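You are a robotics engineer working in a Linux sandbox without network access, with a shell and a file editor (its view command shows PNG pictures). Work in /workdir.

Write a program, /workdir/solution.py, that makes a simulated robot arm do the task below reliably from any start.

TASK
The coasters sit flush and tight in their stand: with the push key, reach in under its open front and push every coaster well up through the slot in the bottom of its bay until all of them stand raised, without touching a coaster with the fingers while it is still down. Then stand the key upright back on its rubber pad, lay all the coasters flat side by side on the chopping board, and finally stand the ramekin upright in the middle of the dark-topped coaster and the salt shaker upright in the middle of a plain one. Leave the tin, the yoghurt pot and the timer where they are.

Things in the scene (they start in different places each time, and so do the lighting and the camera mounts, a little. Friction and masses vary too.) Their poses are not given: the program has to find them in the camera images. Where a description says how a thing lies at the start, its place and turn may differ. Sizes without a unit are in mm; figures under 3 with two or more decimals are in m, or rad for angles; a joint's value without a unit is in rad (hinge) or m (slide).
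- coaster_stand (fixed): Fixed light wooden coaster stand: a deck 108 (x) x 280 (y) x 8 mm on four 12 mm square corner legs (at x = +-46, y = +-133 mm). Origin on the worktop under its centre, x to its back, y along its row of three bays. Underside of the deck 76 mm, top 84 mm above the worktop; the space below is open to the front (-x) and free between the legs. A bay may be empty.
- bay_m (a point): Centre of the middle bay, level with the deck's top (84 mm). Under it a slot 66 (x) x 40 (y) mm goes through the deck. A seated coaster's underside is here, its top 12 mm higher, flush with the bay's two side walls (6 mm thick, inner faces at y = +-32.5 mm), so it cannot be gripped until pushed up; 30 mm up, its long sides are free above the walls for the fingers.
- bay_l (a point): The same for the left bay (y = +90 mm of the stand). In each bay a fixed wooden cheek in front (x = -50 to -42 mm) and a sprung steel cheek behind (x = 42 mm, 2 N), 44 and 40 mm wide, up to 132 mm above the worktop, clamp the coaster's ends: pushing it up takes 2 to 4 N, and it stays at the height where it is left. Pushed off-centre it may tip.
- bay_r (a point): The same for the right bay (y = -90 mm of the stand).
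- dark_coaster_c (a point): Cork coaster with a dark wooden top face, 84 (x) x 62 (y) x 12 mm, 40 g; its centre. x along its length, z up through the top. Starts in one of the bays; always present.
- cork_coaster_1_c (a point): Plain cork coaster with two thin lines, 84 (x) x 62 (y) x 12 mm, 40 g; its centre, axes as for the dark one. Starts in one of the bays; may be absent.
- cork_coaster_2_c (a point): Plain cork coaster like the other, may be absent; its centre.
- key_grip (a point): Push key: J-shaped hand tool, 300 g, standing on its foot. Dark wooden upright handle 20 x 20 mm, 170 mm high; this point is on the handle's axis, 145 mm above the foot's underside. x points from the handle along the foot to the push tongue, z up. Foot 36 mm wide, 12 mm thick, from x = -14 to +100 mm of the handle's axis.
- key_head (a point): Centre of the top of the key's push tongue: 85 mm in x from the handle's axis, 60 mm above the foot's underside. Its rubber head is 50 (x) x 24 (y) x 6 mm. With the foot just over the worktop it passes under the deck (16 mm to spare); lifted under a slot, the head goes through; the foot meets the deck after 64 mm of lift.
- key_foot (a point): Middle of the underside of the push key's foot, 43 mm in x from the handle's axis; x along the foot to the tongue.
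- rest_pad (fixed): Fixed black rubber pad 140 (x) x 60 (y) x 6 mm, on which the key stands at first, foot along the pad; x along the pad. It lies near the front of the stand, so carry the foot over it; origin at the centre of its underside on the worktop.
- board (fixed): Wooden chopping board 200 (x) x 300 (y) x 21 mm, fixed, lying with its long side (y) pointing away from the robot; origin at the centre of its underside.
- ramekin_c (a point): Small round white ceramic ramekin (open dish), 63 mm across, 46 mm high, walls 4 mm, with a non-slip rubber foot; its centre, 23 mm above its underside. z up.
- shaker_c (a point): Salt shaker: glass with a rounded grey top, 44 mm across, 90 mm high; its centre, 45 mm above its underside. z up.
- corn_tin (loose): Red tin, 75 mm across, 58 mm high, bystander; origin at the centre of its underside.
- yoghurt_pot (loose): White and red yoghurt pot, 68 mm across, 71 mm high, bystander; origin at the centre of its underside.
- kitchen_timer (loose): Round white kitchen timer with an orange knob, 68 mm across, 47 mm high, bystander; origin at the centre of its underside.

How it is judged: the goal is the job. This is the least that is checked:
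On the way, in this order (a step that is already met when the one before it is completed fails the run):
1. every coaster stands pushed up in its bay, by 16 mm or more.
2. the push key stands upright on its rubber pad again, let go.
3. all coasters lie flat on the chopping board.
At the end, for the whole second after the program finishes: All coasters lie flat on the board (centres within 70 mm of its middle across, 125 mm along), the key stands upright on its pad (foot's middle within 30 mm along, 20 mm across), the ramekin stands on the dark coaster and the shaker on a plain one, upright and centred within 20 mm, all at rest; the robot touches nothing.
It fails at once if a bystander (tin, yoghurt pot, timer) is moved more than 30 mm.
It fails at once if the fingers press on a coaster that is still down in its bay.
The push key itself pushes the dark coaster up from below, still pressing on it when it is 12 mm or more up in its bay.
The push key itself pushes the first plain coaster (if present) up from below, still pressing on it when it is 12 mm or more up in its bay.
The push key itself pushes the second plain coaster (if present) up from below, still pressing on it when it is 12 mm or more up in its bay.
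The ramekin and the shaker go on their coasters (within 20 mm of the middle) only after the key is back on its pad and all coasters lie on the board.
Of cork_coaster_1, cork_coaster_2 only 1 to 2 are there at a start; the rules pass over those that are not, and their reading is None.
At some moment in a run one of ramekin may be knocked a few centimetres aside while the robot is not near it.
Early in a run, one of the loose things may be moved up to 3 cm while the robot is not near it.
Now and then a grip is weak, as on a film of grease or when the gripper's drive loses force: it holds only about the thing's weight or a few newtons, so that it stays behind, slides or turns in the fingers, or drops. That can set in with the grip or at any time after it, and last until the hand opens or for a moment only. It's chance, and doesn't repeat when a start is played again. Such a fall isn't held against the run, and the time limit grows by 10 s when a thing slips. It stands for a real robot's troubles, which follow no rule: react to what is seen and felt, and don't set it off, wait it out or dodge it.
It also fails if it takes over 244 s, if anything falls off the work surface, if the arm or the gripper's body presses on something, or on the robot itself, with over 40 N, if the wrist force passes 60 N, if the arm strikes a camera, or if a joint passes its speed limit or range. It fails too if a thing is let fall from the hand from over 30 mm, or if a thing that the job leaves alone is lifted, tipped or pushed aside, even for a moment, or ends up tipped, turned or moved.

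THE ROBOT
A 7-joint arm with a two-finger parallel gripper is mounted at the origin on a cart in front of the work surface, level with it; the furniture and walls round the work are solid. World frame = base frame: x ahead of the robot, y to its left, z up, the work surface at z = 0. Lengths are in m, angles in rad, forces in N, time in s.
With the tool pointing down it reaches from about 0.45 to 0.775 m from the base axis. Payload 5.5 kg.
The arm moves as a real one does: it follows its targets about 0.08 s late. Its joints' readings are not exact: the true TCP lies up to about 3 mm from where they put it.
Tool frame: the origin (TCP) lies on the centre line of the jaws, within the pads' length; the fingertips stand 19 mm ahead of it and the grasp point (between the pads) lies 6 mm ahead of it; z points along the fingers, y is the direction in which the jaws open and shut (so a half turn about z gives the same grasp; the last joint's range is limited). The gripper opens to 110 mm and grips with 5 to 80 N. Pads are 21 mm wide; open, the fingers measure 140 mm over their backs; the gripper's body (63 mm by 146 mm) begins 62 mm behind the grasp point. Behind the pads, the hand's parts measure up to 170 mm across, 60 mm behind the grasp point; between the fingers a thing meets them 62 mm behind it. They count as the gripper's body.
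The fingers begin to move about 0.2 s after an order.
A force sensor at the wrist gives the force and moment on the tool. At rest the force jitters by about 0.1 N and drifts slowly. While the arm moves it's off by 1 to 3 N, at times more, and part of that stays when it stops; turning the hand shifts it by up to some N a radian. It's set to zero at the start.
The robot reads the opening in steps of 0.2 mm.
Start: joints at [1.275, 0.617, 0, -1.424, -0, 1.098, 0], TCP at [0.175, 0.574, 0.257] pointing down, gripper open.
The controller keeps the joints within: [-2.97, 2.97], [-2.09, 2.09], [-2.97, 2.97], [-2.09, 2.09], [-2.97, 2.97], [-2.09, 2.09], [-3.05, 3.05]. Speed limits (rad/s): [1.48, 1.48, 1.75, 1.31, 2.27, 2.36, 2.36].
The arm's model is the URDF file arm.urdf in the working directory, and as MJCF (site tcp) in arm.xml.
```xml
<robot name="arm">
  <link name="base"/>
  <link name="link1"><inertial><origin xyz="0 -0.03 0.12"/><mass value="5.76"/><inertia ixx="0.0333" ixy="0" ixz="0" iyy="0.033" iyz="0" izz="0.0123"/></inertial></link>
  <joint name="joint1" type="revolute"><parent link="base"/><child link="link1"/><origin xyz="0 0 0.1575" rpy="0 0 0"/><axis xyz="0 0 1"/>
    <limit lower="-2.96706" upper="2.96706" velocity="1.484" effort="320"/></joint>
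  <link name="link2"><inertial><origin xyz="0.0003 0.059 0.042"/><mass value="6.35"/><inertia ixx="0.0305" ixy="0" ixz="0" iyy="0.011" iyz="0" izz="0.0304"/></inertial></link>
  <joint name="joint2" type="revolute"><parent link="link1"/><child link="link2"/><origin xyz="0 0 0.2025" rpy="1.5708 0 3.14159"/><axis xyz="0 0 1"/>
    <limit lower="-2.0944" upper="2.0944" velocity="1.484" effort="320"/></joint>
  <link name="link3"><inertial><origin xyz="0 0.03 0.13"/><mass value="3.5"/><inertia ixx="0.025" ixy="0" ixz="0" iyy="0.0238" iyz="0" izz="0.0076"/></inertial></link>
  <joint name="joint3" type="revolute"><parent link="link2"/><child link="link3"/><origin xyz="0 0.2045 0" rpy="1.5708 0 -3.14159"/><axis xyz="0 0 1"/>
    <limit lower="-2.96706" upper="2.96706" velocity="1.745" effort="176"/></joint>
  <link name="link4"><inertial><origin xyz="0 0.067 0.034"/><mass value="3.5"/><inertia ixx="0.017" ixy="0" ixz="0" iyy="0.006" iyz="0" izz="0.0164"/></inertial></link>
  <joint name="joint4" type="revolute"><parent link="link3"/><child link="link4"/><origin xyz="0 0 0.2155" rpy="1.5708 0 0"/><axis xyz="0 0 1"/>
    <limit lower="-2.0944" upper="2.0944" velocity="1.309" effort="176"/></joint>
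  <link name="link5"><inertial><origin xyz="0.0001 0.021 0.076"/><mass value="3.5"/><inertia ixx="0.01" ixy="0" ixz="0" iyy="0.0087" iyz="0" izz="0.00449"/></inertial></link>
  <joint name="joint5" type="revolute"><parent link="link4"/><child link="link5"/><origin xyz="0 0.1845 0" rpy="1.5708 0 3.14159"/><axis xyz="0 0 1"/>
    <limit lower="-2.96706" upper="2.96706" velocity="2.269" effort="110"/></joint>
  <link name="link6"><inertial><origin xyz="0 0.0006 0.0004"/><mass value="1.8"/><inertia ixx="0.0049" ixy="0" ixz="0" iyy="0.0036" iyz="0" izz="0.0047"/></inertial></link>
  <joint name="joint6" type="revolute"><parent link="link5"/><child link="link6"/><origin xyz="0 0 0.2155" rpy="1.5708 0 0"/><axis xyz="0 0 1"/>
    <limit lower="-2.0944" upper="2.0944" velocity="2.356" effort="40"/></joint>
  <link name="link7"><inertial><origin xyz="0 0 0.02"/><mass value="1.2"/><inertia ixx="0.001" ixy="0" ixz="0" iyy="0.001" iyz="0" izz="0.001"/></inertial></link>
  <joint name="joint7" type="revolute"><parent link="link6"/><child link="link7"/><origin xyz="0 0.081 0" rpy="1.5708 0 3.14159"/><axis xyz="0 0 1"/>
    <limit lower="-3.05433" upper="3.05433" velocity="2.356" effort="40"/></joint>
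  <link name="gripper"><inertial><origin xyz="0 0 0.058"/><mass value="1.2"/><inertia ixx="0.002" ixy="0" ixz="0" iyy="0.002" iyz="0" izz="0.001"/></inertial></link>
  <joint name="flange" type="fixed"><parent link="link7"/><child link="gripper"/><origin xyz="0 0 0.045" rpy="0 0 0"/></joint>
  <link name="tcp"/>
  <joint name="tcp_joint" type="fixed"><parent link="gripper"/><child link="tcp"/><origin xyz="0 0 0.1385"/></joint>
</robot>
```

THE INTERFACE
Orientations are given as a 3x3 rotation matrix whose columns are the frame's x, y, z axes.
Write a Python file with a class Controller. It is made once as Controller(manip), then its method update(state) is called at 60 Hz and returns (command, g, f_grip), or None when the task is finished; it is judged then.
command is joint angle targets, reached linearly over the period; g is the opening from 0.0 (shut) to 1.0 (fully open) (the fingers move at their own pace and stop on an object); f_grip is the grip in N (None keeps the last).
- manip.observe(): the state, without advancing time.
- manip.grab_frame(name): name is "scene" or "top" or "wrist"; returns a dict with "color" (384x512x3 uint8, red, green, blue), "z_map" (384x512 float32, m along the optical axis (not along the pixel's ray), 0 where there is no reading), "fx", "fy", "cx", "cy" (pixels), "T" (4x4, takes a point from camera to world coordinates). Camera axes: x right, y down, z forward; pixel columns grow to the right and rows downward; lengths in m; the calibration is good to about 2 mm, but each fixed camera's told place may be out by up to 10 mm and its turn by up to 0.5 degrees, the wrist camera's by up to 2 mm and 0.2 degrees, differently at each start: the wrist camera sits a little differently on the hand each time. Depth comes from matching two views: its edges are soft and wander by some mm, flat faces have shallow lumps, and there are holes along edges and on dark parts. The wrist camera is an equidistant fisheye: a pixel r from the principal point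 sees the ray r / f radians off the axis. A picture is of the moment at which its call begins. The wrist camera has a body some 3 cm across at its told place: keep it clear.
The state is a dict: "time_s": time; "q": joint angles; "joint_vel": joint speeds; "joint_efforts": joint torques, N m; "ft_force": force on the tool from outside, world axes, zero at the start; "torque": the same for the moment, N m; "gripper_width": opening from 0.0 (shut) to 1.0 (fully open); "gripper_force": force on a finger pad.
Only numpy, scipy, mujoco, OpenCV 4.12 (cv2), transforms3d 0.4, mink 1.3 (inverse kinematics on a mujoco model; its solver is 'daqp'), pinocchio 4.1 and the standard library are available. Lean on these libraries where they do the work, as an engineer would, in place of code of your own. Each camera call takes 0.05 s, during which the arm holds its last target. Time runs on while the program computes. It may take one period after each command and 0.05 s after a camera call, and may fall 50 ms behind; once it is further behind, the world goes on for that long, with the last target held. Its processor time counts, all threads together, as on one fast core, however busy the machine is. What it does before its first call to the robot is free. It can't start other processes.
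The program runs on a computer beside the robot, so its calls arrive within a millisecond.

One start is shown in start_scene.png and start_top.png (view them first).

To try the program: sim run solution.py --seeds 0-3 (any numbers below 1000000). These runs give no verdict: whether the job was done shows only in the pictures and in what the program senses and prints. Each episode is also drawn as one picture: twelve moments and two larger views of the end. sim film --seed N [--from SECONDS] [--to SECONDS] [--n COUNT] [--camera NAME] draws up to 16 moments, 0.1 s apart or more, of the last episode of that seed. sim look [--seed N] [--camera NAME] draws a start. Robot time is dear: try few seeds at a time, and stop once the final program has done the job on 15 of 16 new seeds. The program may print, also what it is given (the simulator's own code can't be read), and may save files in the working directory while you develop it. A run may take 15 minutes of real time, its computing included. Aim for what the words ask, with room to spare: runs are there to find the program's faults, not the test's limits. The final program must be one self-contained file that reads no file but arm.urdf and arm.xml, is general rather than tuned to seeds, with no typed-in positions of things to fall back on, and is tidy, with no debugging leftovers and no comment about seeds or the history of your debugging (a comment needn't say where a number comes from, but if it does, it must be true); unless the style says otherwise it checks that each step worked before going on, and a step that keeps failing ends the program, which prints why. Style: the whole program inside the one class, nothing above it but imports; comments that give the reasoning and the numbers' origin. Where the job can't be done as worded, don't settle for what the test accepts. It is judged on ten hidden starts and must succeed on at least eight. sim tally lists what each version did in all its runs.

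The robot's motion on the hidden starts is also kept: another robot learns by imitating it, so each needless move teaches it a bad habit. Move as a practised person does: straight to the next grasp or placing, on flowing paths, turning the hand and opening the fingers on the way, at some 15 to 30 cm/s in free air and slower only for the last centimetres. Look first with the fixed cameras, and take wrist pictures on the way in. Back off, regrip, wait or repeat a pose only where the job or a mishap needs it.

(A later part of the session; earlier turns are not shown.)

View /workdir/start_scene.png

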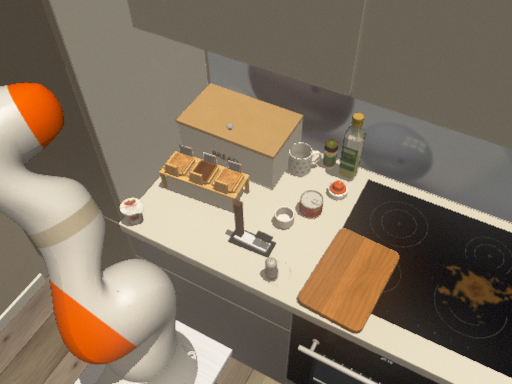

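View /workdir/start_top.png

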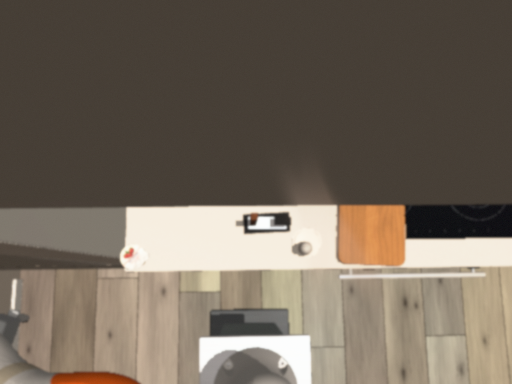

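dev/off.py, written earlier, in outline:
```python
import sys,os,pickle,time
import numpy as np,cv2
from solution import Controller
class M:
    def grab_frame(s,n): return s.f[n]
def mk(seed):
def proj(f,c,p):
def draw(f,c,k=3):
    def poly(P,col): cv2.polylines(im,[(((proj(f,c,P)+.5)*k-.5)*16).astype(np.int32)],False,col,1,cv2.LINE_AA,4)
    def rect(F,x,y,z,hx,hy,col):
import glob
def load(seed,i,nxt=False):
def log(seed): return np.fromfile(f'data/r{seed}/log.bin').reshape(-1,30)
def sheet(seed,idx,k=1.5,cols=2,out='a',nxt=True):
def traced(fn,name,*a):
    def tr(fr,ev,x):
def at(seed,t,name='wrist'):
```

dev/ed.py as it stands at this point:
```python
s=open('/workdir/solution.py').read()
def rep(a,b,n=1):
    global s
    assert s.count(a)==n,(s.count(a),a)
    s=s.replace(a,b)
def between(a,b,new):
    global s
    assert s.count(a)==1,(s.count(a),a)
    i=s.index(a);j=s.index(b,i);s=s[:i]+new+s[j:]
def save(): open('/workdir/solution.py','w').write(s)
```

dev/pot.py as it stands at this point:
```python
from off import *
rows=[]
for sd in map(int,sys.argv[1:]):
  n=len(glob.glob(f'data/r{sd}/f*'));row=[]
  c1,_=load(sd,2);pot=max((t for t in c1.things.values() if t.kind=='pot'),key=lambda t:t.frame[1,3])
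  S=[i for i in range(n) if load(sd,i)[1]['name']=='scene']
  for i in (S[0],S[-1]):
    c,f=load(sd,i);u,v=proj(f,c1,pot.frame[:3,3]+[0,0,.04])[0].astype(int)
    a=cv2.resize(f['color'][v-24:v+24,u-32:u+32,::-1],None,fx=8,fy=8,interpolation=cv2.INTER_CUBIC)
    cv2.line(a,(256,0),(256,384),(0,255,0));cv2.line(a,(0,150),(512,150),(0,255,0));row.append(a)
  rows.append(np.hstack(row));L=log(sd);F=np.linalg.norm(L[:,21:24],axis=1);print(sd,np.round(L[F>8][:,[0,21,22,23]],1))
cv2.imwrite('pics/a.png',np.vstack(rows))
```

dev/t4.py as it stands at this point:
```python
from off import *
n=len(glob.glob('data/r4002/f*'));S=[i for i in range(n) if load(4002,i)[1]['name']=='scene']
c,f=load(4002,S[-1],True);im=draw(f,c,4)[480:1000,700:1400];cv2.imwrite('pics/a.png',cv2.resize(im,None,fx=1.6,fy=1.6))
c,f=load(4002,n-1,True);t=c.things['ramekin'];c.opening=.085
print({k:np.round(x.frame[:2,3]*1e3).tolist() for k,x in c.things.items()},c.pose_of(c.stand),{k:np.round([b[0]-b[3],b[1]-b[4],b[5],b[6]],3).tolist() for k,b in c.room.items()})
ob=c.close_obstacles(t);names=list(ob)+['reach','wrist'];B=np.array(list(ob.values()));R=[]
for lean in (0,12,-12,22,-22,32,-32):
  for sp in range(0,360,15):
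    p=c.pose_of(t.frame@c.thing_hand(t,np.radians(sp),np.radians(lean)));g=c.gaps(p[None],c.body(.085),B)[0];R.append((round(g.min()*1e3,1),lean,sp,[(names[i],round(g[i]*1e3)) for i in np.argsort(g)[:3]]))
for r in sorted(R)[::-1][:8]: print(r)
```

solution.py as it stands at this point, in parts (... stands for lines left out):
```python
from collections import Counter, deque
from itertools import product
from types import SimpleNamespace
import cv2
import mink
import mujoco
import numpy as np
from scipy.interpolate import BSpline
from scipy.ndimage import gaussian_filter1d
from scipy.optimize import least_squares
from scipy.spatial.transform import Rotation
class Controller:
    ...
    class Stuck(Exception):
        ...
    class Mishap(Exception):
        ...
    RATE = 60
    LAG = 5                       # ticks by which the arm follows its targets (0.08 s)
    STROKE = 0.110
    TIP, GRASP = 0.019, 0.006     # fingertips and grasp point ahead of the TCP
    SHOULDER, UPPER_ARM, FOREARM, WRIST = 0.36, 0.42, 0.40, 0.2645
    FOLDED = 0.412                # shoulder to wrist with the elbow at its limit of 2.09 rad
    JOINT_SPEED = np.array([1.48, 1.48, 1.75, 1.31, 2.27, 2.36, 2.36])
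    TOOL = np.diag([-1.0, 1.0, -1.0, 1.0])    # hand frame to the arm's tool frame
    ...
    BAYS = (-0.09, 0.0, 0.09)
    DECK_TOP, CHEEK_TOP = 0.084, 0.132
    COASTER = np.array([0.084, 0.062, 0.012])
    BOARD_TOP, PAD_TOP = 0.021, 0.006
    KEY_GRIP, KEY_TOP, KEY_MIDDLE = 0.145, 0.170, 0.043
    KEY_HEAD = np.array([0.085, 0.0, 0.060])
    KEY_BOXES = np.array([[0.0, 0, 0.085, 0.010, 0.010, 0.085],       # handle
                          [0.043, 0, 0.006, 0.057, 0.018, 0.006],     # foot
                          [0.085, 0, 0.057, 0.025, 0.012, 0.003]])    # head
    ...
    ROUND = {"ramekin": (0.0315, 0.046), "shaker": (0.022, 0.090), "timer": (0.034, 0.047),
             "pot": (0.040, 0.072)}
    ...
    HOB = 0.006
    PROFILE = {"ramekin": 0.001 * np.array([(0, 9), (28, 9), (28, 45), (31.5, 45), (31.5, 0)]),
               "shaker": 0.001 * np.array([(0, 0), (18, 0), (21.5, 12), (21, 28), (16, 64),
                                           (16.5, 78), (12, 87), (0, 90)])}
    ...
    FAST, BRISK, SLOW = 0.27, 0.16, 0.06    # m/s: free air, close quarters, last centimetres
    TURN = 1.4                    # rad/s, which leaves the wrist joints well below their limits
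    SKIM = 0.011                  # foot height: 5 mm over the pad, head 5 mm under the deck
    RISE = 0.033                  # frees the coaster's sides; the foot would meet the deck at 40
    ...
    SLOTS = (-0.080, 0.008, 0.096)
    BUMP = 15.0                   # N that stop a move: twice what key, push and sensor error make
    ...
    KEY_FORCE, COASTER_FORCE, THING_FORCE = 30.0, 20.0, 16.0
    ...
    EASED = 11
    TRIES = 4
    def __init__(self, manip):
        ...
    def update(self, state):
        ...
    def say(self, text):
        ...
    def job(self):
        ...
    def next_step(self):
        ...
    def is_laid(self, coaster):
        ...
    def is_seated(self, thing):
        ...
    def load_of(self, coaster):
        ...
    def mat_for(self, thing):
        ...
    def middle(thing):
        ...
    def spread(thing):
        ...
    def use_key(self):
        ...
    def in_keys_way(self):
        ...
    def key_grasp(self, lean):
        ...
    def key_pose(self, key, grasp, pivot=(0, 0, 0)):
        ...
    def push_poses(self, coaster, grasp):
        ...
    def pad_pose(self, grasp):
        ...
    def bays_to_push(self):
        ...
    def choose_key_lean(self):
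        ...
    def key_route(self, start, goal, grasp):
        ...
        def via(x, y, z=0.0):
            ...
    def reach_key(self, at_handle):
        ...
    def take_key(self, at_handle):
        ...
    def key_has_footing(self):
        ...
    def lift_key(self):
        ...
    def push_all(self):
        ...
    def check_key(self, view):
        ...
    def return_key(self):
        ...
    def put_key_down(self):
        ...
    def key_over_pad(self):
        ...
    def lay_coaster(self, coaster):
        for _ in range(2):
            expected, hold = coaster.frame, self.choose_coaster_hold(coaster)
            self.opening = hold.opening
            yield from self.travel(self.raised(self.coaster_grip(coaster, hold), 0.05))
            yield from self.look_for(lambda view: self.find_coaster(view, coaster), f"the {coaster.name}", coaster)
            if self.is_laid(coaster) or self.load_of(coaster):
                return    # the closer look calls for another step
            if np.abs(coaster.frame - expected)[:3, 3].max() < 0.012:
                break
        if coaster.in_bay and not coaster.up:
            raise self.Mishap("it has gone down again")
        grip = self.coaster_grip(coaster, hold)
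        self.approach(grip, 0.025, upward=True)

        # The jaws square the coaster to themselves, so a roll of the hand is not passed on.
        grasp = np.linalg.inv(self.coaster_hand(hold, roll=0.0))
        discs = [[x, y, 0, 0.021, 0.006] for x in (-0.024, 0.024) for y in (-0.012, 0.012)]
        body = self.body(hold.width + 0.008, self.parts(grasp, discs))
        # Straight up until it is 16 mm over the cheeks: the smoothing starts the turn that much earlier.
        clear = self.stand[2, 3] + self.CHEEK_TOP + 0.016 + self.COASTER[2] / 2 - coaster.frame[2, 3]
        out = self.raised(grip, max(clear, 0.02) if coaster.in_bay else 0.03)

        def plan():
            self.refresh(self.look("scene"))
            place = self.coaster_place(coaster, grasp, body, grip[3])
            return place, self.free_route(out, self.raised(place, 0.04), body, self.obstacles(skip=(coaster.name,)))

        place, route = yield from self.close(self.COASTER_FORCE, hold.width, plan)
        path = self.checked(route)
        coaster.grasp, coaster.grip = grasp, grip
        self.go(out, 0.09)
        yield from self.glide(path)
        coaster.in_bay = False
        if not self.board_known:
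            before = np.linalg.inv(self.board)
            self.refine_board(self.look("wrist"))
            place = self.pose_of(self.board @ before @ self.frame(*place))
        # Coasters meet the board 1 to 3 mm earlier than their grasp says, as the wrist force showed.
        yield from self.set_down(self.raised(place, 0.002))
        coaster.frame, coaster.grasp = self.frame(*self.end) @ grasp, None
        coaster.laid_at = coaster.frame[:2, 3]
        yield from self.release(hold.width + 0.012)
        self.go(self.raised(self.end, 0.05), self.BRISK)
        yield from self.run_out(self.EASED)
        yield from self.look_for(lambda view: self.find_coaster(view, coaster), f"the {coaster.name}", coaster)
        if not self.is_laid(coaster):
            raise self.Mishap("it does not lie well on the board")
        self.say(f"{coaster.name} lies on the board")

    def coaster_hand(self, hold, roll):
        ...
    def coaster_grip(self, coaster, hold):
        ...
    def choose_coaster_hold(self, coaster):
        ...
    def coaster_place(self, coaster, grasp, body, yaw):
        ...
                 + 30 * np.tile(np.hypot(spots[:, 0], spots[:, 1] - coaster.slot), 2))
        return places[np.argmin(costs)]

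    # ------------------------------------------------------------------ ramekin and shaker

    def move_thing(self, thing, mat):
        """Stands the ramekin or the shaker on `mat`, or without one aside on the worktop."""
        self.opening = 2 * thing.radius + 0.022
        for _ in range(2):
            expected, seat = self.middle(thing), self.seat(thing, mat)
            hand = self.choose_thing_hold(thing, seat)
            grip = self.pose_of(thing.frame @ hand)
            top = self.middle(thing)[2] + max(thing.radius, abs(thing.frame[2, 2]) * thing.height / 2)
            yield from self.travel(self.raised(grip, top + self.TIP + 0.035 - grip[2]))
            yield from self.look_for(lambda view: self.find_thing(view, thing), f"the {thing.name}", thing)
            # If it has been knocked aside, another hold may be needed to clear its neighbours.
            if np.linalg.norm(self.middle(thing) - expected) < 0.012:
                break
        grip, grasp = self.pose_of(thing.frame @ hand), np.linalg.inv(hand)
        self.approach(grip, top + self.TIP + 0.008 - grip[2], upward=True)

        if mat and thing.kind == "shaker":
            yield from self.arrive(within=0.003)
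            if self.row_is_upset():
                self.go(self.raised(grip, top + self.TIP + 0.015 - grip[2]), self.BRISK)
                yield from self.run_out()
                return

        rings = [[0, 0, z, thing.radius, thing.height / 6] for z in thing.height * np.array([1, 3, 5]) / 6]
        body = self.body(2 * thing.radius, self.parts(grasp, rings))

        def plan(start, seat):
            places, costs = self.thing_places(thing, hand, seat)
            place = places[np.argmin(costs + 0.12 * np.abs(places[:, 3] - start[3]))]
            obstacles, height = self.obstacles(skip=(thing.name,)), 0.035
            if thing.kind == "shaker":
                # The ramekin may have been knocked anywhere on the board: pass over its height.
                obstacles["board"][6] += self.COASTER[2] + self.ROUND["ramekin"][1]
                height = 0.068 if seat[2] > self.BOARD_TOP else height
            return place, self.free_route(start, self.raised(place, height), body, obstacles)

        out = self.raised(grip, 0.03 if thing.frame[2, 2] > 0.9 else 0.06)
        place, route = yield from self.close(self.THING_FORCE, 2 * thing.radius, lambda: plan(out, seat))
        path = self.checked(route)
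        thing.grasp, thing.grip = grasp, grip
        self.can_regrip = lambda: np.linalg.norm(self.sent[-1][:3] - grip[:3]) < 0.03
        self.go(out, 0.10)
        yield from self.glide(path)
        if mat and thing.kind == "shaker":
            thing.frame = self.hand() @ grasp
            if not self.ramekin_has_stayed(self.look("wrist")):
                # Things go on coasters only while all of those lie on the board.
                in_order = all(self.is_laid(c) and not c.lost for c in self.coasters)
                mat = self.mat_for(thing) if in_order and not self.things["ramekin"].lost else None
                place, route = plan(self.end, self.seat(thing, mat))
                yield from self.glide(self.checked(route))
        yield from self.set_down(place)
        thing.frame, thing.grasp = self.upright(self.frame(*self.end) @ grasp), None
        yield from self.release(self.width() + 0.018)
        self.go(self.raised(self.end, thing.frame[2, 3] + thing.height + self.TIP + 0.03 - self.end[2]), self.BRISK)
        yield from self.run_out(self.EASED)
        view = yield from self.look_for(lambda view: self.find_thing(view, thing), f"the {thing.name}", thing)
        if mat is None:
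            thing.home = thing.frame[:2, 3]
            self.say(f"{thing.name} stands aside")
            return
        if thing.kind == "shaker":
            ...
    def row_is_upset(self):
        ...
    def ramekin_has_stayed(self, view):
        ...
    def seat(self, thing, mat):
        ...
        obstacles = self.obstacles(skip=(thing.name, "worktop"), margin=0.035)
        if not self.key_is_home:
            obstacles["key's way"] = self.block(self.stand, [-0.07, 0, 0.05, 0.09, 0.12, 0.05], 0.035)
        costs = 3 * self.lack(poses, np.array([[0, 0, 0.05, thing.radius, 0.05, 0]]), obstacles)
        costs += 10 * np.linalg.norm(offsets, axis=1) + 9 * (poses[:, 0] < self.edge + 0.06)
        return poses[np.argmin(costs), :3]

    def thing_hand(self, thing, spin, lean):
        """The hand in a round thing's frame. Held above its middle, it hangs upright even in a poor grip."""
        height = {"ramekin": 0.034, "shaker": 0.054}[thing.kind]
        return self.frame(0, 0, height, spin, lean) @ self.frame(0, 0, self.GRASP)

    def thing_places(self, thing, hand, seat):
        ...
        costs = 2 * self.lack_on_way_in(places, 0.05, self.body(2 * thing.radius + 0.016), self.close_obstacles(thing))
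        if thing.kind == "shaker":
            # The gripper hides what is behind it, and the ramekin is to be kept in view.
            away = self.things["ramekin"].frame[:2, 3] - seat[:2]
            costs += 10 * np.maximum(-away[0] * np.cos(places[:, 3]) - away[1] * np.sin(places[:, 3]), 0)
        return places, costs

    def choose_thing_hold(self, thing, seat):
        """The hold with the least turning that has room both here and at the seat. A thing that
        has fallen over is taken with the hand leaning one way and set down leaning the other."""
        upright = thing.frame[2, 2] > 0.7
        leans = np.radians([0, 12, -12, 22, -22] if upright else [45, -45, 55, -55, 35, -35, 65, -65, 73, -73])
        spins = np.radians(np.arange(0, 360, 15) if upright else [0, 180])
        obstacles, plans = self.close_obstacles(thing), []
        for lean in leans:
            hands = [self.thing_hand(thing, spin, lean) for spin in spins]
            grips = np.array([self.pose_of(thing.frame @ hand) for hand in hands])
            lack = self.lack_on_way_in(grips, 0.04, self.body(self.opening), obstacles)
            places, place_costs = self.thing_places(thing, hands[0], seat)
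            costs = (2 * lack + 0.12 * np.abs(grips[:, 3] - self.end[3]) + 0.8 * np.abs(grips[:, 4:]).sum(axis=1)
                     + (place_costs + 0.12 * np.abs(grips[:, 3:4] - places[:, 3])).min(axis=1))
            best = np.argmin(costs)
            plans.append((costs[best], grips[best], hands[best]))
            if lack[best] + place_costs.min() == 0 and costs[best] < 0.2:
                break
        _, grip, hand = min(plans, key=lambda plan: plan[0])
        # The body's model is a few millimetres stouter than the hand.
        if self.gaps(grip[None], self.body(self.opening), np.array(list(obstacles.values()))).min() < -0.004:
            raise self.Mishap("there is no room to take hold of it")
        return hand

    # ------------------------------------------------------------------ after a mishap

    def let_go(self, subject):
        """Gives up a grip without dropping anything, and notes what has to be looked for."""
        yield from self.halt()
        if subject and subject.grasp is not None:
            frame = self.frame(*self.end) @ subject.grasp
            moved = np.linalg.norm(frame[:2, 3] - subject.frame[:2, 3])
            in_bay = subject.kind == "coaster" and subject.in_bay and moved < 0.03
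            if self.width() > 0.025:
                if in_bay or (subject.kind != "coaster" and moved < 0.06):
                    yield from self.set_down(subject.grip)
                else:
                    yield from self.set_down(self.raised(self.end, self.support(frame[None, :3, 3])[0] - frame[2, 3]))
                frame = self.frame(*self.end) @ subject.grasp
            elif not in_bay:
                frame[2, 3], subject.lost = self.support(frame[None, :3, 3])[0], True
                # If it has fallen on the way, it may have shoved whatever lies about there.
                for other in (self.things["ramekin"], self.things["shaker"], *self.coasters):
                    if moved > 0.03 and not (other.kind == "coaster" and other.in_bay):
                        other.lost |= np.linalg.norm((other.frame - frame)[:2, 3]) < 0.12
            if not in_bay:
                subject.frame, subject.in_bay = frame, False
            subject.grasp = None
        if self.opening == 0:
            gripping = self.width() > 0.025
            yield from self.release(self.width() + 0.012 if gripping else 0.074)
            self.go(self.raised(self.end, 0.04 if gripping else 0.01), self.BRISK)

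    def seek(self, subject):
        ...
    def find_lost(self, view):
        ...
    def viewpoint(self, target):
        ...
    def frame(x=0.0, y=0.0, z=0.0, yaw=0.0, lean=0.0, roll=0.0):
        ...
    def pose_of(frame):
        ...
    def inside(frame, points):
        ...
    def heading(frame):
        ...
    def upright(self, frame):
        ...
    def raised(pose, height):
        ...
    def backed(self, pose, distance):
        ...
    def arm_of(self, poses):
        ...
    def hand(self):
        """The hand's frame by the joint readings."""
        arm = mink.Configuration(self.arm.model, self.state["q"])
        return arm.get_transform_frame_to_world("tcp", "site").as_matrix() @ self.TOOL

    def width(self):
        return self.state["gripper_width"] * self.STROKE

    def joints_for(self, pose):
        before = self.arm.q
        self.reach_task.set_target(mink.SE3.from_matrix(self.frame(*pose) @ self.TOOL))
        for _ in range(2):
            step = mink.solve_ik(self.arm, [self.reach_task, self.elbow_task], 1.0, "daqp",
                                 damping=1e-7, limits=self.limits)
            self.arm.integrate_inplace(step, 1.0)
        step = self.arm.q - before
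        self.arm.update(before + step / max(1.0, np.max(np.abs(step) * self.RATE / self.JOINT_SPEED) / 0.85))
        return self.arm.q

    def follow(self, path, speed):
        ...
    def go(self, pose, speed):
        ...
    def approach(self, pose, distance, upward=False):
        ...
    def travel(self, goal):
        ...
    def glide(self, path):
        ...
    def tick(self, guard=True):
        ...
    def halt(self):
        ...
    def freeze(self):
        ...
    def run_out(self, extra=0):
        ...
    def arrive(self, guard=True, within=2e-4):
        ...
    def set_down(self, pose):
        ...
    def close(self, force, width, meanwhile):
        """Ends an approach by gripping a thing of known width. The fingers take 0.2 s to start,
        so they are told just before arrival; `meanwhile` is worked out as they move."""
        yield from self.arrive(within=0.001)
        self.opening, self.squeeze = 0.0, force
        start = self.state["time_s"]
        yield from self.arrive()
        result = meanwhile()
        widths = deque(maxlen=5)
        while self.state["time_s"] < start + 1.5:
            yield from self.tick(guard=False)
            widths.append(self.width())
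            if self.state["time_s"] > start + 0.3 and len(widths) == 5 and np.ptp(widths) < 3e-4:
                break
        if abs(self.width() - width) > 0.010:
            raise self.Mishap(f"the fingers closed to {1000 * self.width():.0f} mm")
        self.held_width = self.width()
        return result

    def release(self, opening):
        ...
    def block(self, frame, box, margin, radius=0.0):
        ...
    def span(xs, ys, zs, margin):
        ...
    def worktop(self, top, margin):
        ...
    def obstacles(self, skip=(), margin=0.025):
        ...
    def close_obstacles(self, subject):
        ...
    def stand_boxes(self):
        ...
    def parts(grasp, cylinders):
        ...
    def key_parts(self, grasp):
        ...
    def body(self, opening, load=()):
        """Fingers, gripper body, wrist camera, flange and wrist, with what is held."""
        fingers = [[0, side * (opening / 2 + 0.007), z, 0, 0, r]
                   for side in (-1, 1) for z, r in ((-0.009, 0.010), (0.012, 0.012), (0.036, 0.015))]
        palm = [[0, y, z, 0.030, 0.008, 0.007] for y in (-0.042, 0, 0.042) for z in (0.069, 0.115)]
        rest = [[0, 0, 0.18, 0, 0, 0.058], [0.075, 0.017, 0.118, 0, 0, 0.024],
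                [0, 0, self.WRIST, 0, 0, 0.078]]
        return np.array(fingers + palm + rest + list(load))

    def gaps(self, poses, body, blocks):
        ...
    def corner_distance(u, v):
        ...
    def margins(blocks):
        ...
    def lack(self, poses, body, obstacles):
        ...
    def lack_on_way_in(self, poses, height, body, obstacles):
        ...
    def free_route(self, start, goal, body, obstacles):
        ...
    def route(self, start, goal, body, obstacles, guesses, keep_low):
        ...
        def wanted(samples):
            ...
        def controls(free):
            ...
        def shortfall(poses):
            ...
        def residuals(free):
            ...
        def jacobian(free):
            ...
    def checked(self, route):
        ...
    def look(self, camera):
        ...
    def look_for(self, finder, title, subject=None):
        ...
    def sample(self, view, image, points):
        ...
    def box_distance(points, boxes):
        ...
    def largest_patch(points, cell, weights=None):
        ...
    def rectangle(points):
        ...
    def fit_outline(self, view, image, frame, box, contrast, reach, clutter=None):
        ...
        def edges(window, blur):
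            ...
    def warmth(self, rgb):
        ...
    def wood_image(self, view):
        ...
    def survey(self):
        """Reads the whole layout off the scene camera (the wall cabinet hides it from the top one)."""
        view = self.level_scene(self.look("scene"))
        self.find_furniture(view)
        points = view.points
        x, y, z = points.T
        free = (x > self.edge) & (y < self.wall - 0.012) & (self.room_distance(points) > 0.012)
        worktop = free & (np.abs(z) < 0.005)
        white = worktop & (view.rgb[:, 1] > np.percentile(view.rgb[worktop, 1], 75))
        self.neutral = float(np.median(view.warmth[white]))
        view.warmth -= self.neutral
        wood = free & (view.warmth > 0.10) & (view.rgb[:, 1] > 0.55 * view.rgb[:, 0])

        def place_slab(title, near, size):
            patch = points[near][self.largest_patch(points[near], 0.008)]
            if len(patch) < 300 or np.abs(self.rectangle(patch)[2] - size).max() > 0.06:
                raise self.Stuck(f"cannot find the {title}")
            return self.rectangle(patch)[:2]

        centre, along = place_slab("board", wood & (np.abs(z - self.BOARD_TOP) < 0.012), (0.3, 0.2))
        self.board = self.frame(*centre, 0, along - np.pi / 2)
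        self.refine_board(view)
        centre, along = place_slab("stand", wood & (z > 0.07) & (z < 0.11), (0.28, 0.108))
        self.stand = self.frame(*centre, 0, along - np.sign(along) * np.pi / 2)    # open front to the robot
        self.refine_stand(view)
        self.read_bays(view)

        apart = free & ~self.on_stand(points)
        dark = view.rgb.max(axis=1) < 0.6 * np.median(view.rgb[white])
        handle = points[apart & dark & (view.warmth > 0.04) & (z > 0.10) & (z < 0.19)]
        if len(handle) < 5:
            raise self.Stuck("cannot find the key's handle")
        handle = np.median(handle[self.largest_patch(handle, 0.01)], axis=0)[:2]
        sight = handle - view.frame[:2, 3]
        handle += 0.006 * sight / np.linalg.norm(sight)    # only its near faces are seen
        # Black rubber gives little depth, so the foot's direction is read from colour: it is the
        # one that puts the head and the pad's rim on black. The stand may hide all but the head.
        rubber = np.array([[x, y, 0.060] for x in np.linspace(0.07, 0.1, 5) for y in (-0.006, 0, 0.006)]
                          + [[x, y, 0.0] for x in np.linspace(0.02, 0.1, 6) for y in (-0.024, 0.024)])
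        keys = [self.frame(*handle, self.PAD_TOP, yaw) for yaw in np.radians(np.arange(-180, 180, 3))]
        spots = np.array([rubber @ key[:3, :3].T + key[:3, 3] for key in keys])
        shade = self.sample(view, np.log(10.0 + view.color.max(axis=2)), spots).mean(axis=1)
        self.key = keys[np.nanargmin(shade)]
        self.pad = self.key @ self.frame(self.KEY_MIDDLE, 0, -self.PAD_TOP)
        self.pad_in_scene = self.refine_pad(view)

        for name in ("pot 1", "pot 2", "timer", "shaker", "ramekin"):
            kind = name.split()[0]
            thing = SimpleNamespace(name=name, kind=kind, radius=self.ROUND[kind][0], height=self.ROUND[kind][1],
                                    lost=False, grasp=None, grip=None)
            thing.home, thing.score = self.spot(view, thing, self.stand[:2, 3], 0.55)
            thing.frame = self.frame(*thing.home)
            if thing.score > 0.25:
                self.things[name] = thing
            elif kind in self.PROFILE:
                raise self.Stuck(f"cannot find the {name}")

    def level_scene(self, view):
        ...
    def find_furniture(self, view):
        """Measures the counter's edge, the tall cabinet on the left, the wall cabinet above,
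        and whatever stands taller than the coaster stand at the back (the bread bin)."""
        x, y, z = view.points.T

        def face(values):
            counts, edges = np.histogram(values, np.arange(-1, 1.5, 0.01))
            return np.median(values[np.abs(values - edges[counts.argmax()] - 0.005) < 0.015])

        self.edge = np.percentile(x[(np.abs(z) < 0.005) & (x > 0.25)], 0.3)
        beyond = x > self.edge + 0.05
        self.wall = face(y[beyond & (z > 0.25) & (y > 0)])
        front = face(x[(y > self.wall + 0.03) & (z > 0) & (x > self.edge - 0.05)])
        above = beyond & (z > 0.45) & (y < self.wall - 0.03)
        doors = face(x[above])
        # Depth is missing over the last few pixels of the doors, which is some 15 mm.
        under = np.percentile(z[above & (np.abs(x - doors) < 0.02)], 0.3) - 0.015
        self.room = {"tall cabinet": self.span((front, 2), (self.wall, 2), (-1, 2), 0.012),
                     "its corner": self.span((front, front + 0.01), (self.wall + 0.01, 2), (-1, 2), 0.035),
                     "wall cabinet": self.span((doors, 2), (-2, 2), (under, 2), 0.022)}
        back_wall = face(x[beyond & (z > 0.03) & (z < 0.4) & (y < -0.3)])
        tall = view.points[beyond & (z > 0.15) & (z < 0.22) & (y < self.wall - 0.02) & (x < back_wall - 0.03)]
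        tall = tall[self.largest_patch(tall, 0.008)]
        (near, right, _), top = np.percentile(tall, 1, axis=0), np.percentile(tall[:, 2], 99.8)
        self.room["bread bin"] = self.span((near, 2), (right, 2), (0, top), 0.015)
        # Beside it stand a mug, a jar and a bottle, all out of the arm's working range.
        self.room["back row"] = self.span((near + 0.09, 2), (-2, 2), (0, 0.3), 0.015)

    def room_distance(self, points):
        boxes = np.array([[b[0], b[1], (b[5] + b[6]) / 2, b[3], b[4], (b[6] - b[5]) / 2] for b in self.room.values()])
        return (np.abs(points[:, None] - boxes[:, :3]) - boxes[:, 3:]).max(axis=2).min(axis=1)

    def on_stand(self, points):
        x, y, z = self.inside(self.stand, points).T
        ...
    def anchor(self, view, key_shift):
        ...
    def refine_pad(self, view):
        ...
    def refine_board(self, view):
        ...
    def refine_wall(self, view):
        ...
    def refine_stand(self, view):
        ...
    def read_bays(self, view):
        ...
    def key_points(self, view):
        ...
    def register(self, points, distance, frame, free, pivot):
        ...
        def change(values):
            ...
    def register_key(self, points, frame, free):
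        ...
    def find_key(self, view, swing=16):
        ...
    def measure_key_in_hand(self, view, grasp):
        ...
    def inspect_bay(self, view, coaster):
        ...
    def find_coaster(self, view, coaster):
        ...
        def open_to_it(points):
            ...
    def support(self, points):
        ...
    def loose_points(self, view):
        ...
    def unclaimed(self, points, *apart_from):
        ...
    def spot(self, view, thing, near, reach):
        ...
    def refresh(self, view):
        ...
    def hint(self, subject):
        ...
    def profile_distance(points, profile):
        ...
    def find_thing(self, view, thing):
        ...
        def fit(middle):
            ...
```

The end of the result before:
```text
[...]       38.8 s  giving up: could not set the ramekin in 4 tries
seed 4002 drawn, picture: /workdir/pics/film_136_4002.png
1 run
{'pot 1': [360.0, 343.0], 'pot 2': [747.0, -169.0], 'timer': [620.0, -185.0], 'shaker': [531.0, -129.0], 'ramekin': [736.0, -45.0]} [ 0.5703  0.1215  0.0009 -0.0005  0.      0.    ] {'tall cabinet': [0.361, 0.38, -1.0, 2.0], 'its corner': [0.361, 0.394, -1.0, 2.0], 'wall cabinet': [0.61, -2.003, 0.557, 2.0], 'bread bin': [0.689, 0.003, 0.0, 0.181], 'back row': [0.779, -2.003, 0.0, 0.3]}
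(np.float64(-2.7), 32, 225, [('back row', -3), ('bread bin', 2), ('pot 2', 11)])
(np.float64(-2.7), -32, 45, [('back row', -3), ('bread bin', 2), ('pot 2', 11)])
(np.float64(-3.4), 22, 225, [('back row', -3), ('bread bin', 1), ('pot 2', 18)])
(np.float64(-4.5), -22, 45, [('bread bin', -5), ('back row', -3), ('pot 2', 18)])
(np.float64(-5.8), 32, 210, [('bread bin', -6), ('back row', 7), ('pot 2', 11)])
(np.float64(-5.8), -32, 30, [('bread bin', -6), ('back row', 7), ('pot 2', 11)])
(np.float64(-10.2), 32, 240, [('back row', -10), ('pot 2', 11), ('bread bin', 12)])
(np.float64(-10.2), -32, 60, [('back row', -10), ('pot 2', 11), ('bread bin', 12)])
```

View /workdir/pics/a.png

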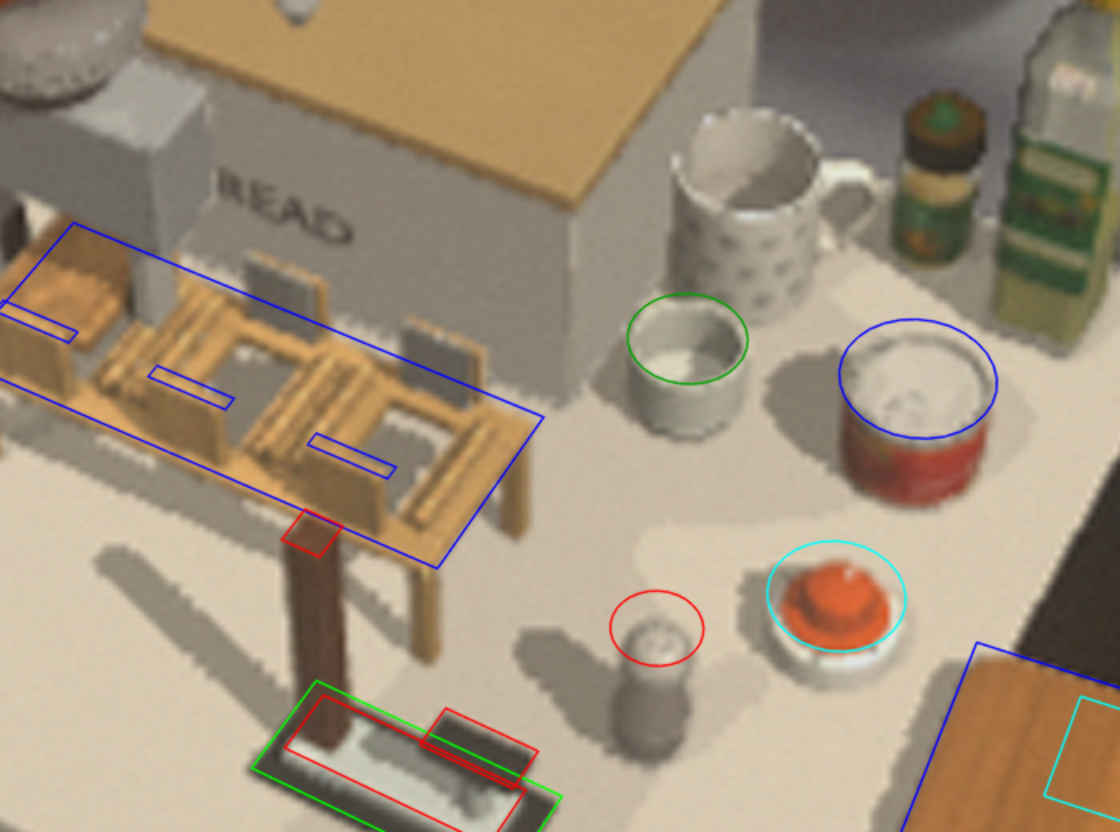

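```bash
cd /workdir && cat > dev/t4.py <<'E'
from off import *
L=log(4002)
for r in L[(L[:,0]>38.2)&(L[:,0]<38.7)][::2]: print(np.round(np.r_[r[0],r[1:4]*1000,r[4:7]*57.3,r[21:27],r[27:30]],1))
im=np.full((900,1800,3),255,np.uint8)
def put(p,o,col=None):
    for q in p:
        k=int(np.clip(q[2]/.25,0,1)*255);cv2.circle(im,(int(o+(.1-q[1])*2000),int((1.0-q[0])*2000)),1,col or tuple(int(x) for x in cv2.applyColorMap(np.uint8([[k]]),cv2.COLORMAP_JET)[0,0]),-1)
def box(b,o): cv2.rectangle(im,(int(o+(.1-b[1]-b[4])*2000),int((1-b[0]-b[3])*2000)),(int(o+(.1-b[1]+b[4])*2000),int((1-b[0]+b[3])*2000)),(0,0,0),1)
for sd in (4002,12,9,7,57,2001):
  for i in range(2,len(glob.glob(f'data/r{sd}/f*'))):
    c,f=load(sd,i)
    if f['name']!='wrist' or f['T'][0,3]<.55: continue
    p=c.look('wrist').points;p=p[(p[:,0]>.67)&(p[:,2]>.078)&(p[:,2]<.3)&(p[:,1]<.1)&(p[:,1]>-.34)];put(p[::4],0)
  box(c.room['bread bin'],0);box(c.room['back row'],0)
c,f=load(4002,0,True);c2,_=load(4002,3);c.scene_fix=c2.scene_fix;p=c.look('scene').points;put(p[(p[:,0]>.67)&(p[:,2]>.078)&(p[:,2]<.3)&(p[:,1]<.1)&(p[:,1]>-.34)],900);box(c2.room['bread bin'],900);box(c2.room['back row'],900)
cv2.imwrite('pics/a.png',im)
E
cd dev; python3 t4.py
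```

View /workdir/pics/a.png

```text
[  38.2  725.7  -65.5  116.1 -131.8   20.6    0.    -0.8    0.7    0.3   -0.3    0.3    0.    84.9    0.    85. ]
[  38.2  727.8  -60.4  114.1 -132.7   21.     0.    -0.6    0.5   -0.9   -0.3    0.3    0.    84.9    0.    85. ]
[  38.3  729.7  -56.1  112.1 -133.4   21.3    0.    -1.2    0.7   -1.4   -0.3    0.3    0.    84.9    0.    85. ]
[  38.3  731.1  -52.7  110.3 -133.9   21.5    0.    -0.8    1.6    0.    -0.3    0.4    0.    84.9    0.    85. ]
[  38.4  732.2  -50.1  108.4 -134.4   21.7    0.    -0.5    0.9    0.5   -0.3    0.4    0.    84.9    0.    85. ]
[  38.4  733.   -48.3  106.7 -134.7   21.9    0.    -0.2    1.7    0.1   -0.3    0.4    0.    84.9    0.    85. ]
[  38.5  731.7  -51.3  109.3 -134.2   21.6    0.   -19.6  -33.7   25.9   -3.8    3.4    1.3   84.9   16.7   85. ]
[  38.5  731.7  -51.3  109.3 -134.2   21.6    0.   -12.2  -31.    19.8   -3.9    2.3    0.7   84.9   15.9   85. ]
[  38.5  731.7  -51.4  109.4 -134.2   21.6    0.     4.3   -8.1   -8.3   -2.6   -0.3   -0.6   84.9    4.2   85. ]
[  38.6  731.6  -51.5  109.5 -134.2   21.6    0.     1.9   -6.2   -4.5   -2.     0.1   -0.3   84.9    2.9   85. ]
[  38.6  731.5  -51.7  109.6 -134.2   21.6    0.     1.6   -5.6   -4.4   -1.8    0.1   -0.3   84.9    2.5   85. ]
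[  38.6  731.3  -51.9  109.8 -134.2   21.6    0.     1.8   -4.9   -4.2   -1.6    0.1   -0.3   84.9    2.2   85. ]
[  38.7  731.1  -52.2  110.1 -134.2   21.6    0.     1.7   -4.1   -3.6   -1.4    0.1   -0.3   84.9    1.9   85. ]
```

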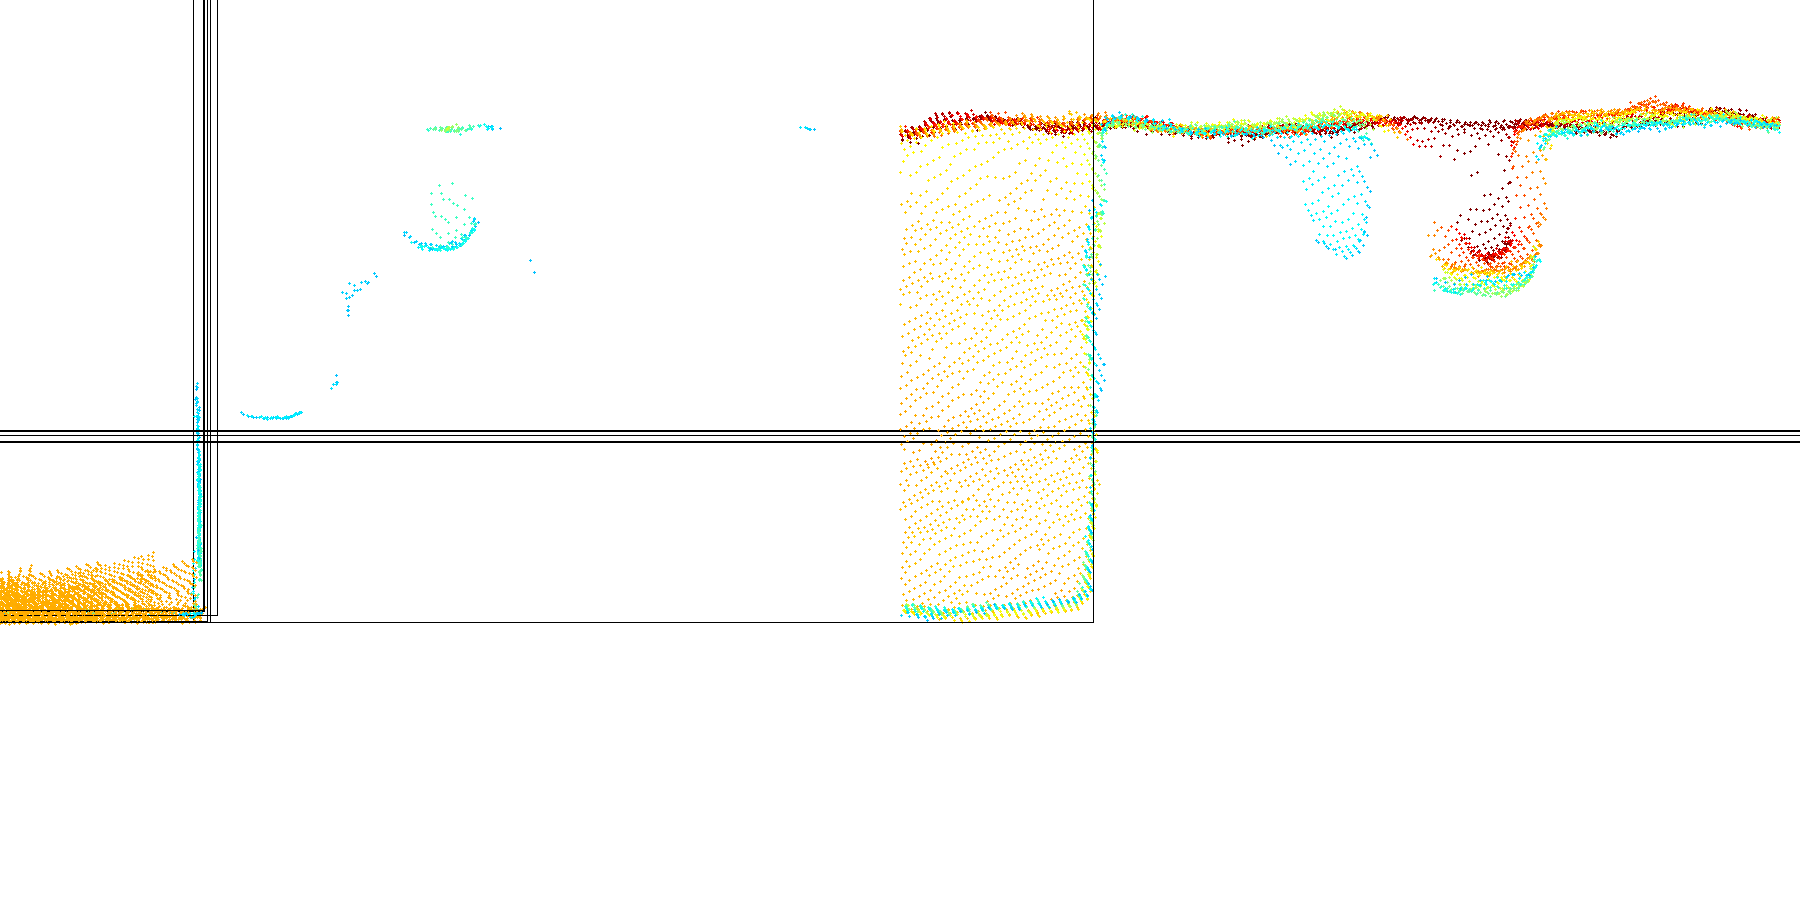

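```bash
cd /workdir && python3 - <<'E'
import pickle
f=pickle.load(open('data/r4002/f000.pkl','rb'));pickle.dump({'scene':f,'st':f['st']},open('data/s83.pkl','wb'))
E
cp solution.py dev/v4.py; cat > dev/e1.py <<'E'
from ed import *
rep('''        palm = [[0, y, z, 0.030, 0.008, 0.007] for y in (-0.042, 0, 0.042) for z in (0.069, 0.115)]
''','''        outline = [(0, y, 0.028) for y in (-0.018, 0.018)] + [(*xy, 0.015) for xy in product((-0.016, 0.016), (-0.057, 0.057))]
        palm = [[x, y, z, radius, 0.008, 0.007] for x, y, radius in outline for z in (0.069, 0.115)]
''')
rep('''        outline = [(0, y, 0.028) for y in (-0.018, 0.018)] + [(*xy, 0.015) for xy in product((-0.016, 0.016), (-0.057, 0.057))]
''','''        outline = [*product([0], (-0.018, 0.018), [0.028]), *product((-0.016, 0.016), (-0.057, 0.057), [0.015])]
''')
between('''        # Beside it stand a mug''','''    def room_distance''','''        # Beside it, further back, stand a low mug and taller bottles. The tin stays under 66 mm.
        beside = (x > near + 0.06) & (y < right - 0.02) & (y > right - 0.3)
        for name, low, high in (("mug", 0.066, 0.1), ("bottles", 0.1, 0.3)):
            front = np.sort(x[beside & (z > low) & (z < high)])[10]
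            self.room[name] = self.span((front, 2), (-2, 2), (0, high), 0.015)

''')
rep("and whatever stands taller than the coaster stand at the back (the bread bin).","and what stands at the back: the bread bin and the things beside it.")
between('''        self.opening = 2 * thing.radius + 0.022
''','''        if mat and thing.kind == "shaker":
            yield from self.arrive(within''','''        for _ in range(2):
            expected, seat = self.middle(thing), self.seat(thing, mat)
            hold = self.choose_thing_hold(thing, seat)
            self.opening = hold.opening
            hover = self.way_in(thing, self.pose_of(thing.frame @ hold.hand), 0.035)
            yield from self.travel(hover)
            yield from self.look_for(lambda view: self.find_thing(view, thing), f"the {thing.name}", thing)
            # If it has been knocked aside, another hold may be needed to clear its neighbours.
            if np.linalg.norm(self.middle(thing) - expected) < 0.012:
                break
        grip, grasp = self.pose_of(thing.frame @ hold.hand), np.linalg.inv(hold.hand)
        self.approach(grip, self.way_in(thing, grip, 0.008)[2] - grip[2], upward=True)

''')
rep("self.go(self.raised(grip, top + self.TIP + 0.015 - grip[2]), self.BRISK)","self.go(self.way_in(thing, grip, 0.015), self.BRISK)")
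rep("body = self.body(2 * thing.radius, self.parts(grasp, rings))","body = self.body(hold.width, self.parts(grasp, rings))")
rep("places, costs = self.thing_places(thing, hand, seat)","places, costs = self.thing_places(thing, hold, seat)")
rep("self.close(self.THING_FORCE, 2 * thing.radius, lambda","self.close(self.THING_FORCE, hold.width, lambda")
between('''    def thing_hand(self, thing, spin, lean):''','''        if thing.kind == "shaker":
            # The gripper hides''','''    def way_in(self, thing, grip, height):
        """The pose above a grip at which the fingertips are `height` over the thing."""
        top = self.middle(thing)[2] + max(thing.radius, abs(thing.frame[2, 2]) * thing.height / 2)
        return self.raised(grip, top + self.TIP + height - grip[..., 2:3])

    def thing_hold(self, thing, spin, lean, pinch):
        """A hold on a round thing, with the hand in the thing's frame. Held above its middle, it
        hangs upright even in a poor grip. A pinch takes the ramekin's 4 mm wall, which is
        curved and so keeps the pads a little further apart."""
        height = {"ramekin": 0.034, "shaker": 0.054}[thing.kind]
        width, offset = (0.0055, thing.radius - 0.002) if pinch else (2 * thing.radius, 0)
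        hand = self.frame(yaw=spin) @ self.frame(0, offset, height, 0, lean) @ self.frame(0, 0, self.GRASP)
        return SimpleNamespace(hand=hand, width=width, opening=width + 0.022)

    def thing_places(self, thing, hold, seat):
        """The hand poses, all round, that stand a held thing on `seat`, and what speaks against each."""
        places = np.array([self.pose_of(self.frame(*seat, yaw) @ hold.hand) for yaw in np.radians(range(0, 360, 15))])
        costs = 2 * self.lack_on_way_in(places, 0.05, self.body(hold.width + 0.016), self.close_obstacles(thing))
''')
between('''    def choose_thing_hold(self, thing, seat):''','''    # ------------------------------------------------------------------ after a mishap''','''    def choose_thing_hold(self, thing, seat):
        """The hold with the least turning that has room both here and at the seat. A ramekin that
        has been knocked into a nook may need a strong lean, or a pinch on its open side. A thing
        that has fallen over is taken with the hand leaning one way and set down leaning the other."""
        if thing.frame[2, 2] > 0.7:
            spins = range(0, 360, 15)
            styles = [(lean, False) for lean in (0, 12, -12, 22, -22, 35, -35)]
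            styles += [(lean, True) for lean in (0, 15, -15, 30, -30) if thing.kind == "ramekin"]
        else:
            spins, styles = (0, 180), [(lean, False) for lean in (45, -45, 55, -55, 35, -35, 65, -65, 73, -73)]
        obstacles, plans = self.close_obstacles(thing), []
        for lean, pinch in styles:
            holds = [self.thing_hold(thing, *np.radians([spin, lean]), pinch) for spin in spins]
            grips = np.array([self.pose_of(thing.frame @ hold.hand) for hold in holds])
            lack = self.lack_on_way_in(grips, 0.06, self.body(holds[0].opening), obstacles)
            places, place_costs = self.thing_places(thing, holds[0], seat)
            costs = (2 * lack + 0.12 * np.abs(grips[:, 3] - self.end[3]) + 0.8 * np.abs(grips[:, 4:]).sum(axis=1)
                     + (place_costs + 0.12 * np.abs(grips[:, 3:4] - places[:, 3])).min(axis=1) + 0.6 * pinch)
            best = np.argmin(costs + 10 * (lack > 0.85))
            if lack[best] <= 0.85:
                plans.append((costs[best], holds[best]))
                if lack[best] + place_costs.min() == 0 and costs[best] < 0.3:
                    break
        if not plans:
            raise self.Stuck(f"there is no room to take hold of the {thing.name}")
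        return min(plans, key=lambda plan: plan[0])[1]

''')
rep('''        return self.raised(grip, top + self.TIP + height - grip[..., 2:3])''','''        return self.raised(grip, top + self.TIP + height - grip[2])''')
rep('''            hover = self.way_in(thing, self.pose_of(thing.frame @ hold.hand), 0.035)
            yield from self.travel(hover)
''','''            yield from self.travel(self.way_in(thing, self.pose_of(thing.frame @ hold.hand), 0.035))
''')
rep("        if abs(self.width() - width) > 0.010:","        if abs(self.width() - width) > min(0.010, 0.6 * width):")
rep("            if self.width() > 0.025:\n","            if self.is_gripping():\n")
rep("            gripping = self.width() > 0.025\n","            gripping = self.is_gripping()\n")
rep('''    def joints_for(self, pose):''','''    def is_gripping(self):
        return self.width() > 0.003 and self.state["gripper_force"] > 1.0

    def joints_for(self, pose):''')
save()
E
cd dev && python3 e1.py; cat > mc.py <<'E'
from off import *
from multiprocessing import Pool
def knock(c,rng):
    t=c.things['ramekin'];a=rng.uniform(0,6.283);d=rng.uniform(.04,.09);u=np.array([np.cos(a),np.sin(a)]);p=t.frame[:2,3].copy()
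    ob=c.obstacles(skip=('ramekin','worktop','deck','rack','wall cabinet'));ob['pad']=c.block(c.pad,[0,0,.003,.07,.03,.003],0)
    B=np.array(list(ob.values()))
    def gap(p):
        dx,dy=p[0]-B[:,0],p[1]-B[:,1];U=np.abs(dx*np.cos(B[:,2])+dy*np.sin(B[:,2]))-(B[:,3]-B[:,7]);V=np.abs(dy*np.cos(B[:,2])-dx*np.sin(B[:,2]))-(B[:,4]-B[:,7])
        return (c.corner_distance(U,V)-B[:,7]).min()-.0315
    for k in range(int(d/.002)):
        if gap(p+.002*u)<0 and gap(p+.002*u)<gap(p): break
        p+=.002*u
    return p
def one(sd):
    c,m=mk(sd);c.survey();c.key_is_home=True;rng=np.random.default_rng(sd);t=c.things['ramekin'];F=t.frame;out=[]
    for co in c.coasters: co.frame=c.board@c.frame(0,co.slot,.027);co.in_bay=False
    c.end=c.pose_of(c.board@c.frame(0,.09,.1));seat=c.seat(t,c.mat_for(t))
    for k in range(7):
        t.frame=F
        if k: t.frame=c.frame(*knock(c,rng))
        if sd==83 and k==1: t.frame=c.frame(.736,-.045)
        t0=time.time()
        try: h=c.choose_thing_hold(t,seat);r=('pinch' if h.width<.01 else 'grip',round(np.degrees(c.pose_of(h.hand)[4])))
        except c.Stuck: r=('none',0)
        x,y,_=c.inside(c.stand,t.frame[:3,3]);out.append((sd,k,*r,round(1e3*c.corner_distance(abs(x)-.054,abs(y)-.14)),np.round(t.frame[:2,3]*1e3).tolist(),round(time.time()-t0,2)))
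    t.frame=c.frame(*seat);s=c.things['shaker']
    try: c.choose_thing_hold(s,c.seat(s,c.mat_for(s)))
    except c.Stuck: print('shaker none',sd)
    return out,[round(c.room[k][0]-c.room[k][3],3) for k in('mug','bottles')]
if __name__=='__main__':
    with Pool(4) as p: Z=p.map(one,range(84))
    R=sum([z[0] for z in Z],[]);print(np.percentile([z[1] for z in Z],[0,5,50,95,100],axis=0).T)
    from collections import Counter
    print(Counter((r[1]>0,r[2],abs(r[3])) for r in R),np.percentile([r[-1] for r in R],[50,90,100]))
    for r in R:
        if r[2]=='none' or r[0]==83: print(r)
E
python3 mc.py
```

```text
[[0.764  0.774  0.785  0.797  0.835 ]
 [0.829  0.8331 0.842  0.853  0.855 ]]
Counter({(True, 'grip', 0): 379, (True, 'grip', 12): 89, (False, 'grip', 0): 81, (True, 'pinch', 0): 10, (True, 'grip', 22): 10, (True, 'pinch', 15): 8, (True, 'pinch', 30): 3, (True, 'none', 0): 3, (True, 'grip', 35): 2, (False, 'grip', 35): 1, (False, 'grip', 22): 1, (False, 'grip', 12): 1}) [0.01 0.09 0.1 ]
(61, 1, 'none', 0, 7, [576.0, -23.0], 0.09)
(64, 2, 'none', 0, 6, [520.0, 18.0], 0.09)
(70, 2, 'none', 0, -5, [524.0, -19.0], 0.09)
(83, 0, 'grip', 0, 86, [669.0, -73.0], 0.01)
(83, 1, 'pinch', -30, 131, [736.0, -45.0], 0.09)
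(83, 2, 'grip', 0, 103, [632.0, -113.0], 0.01)
(83, 3, 'grip', 22, 36, [641.0, -30.0], 0.09)
(83, 4, 'grip', -12, 131, [704.0, -103.0], 0.02)
(83, 5, 'grip', 22, 30, [631.0, -33.0], 0.09)
(83, 6, 'grip', 0, 57, [602.0, -69.0], 0.01)
```

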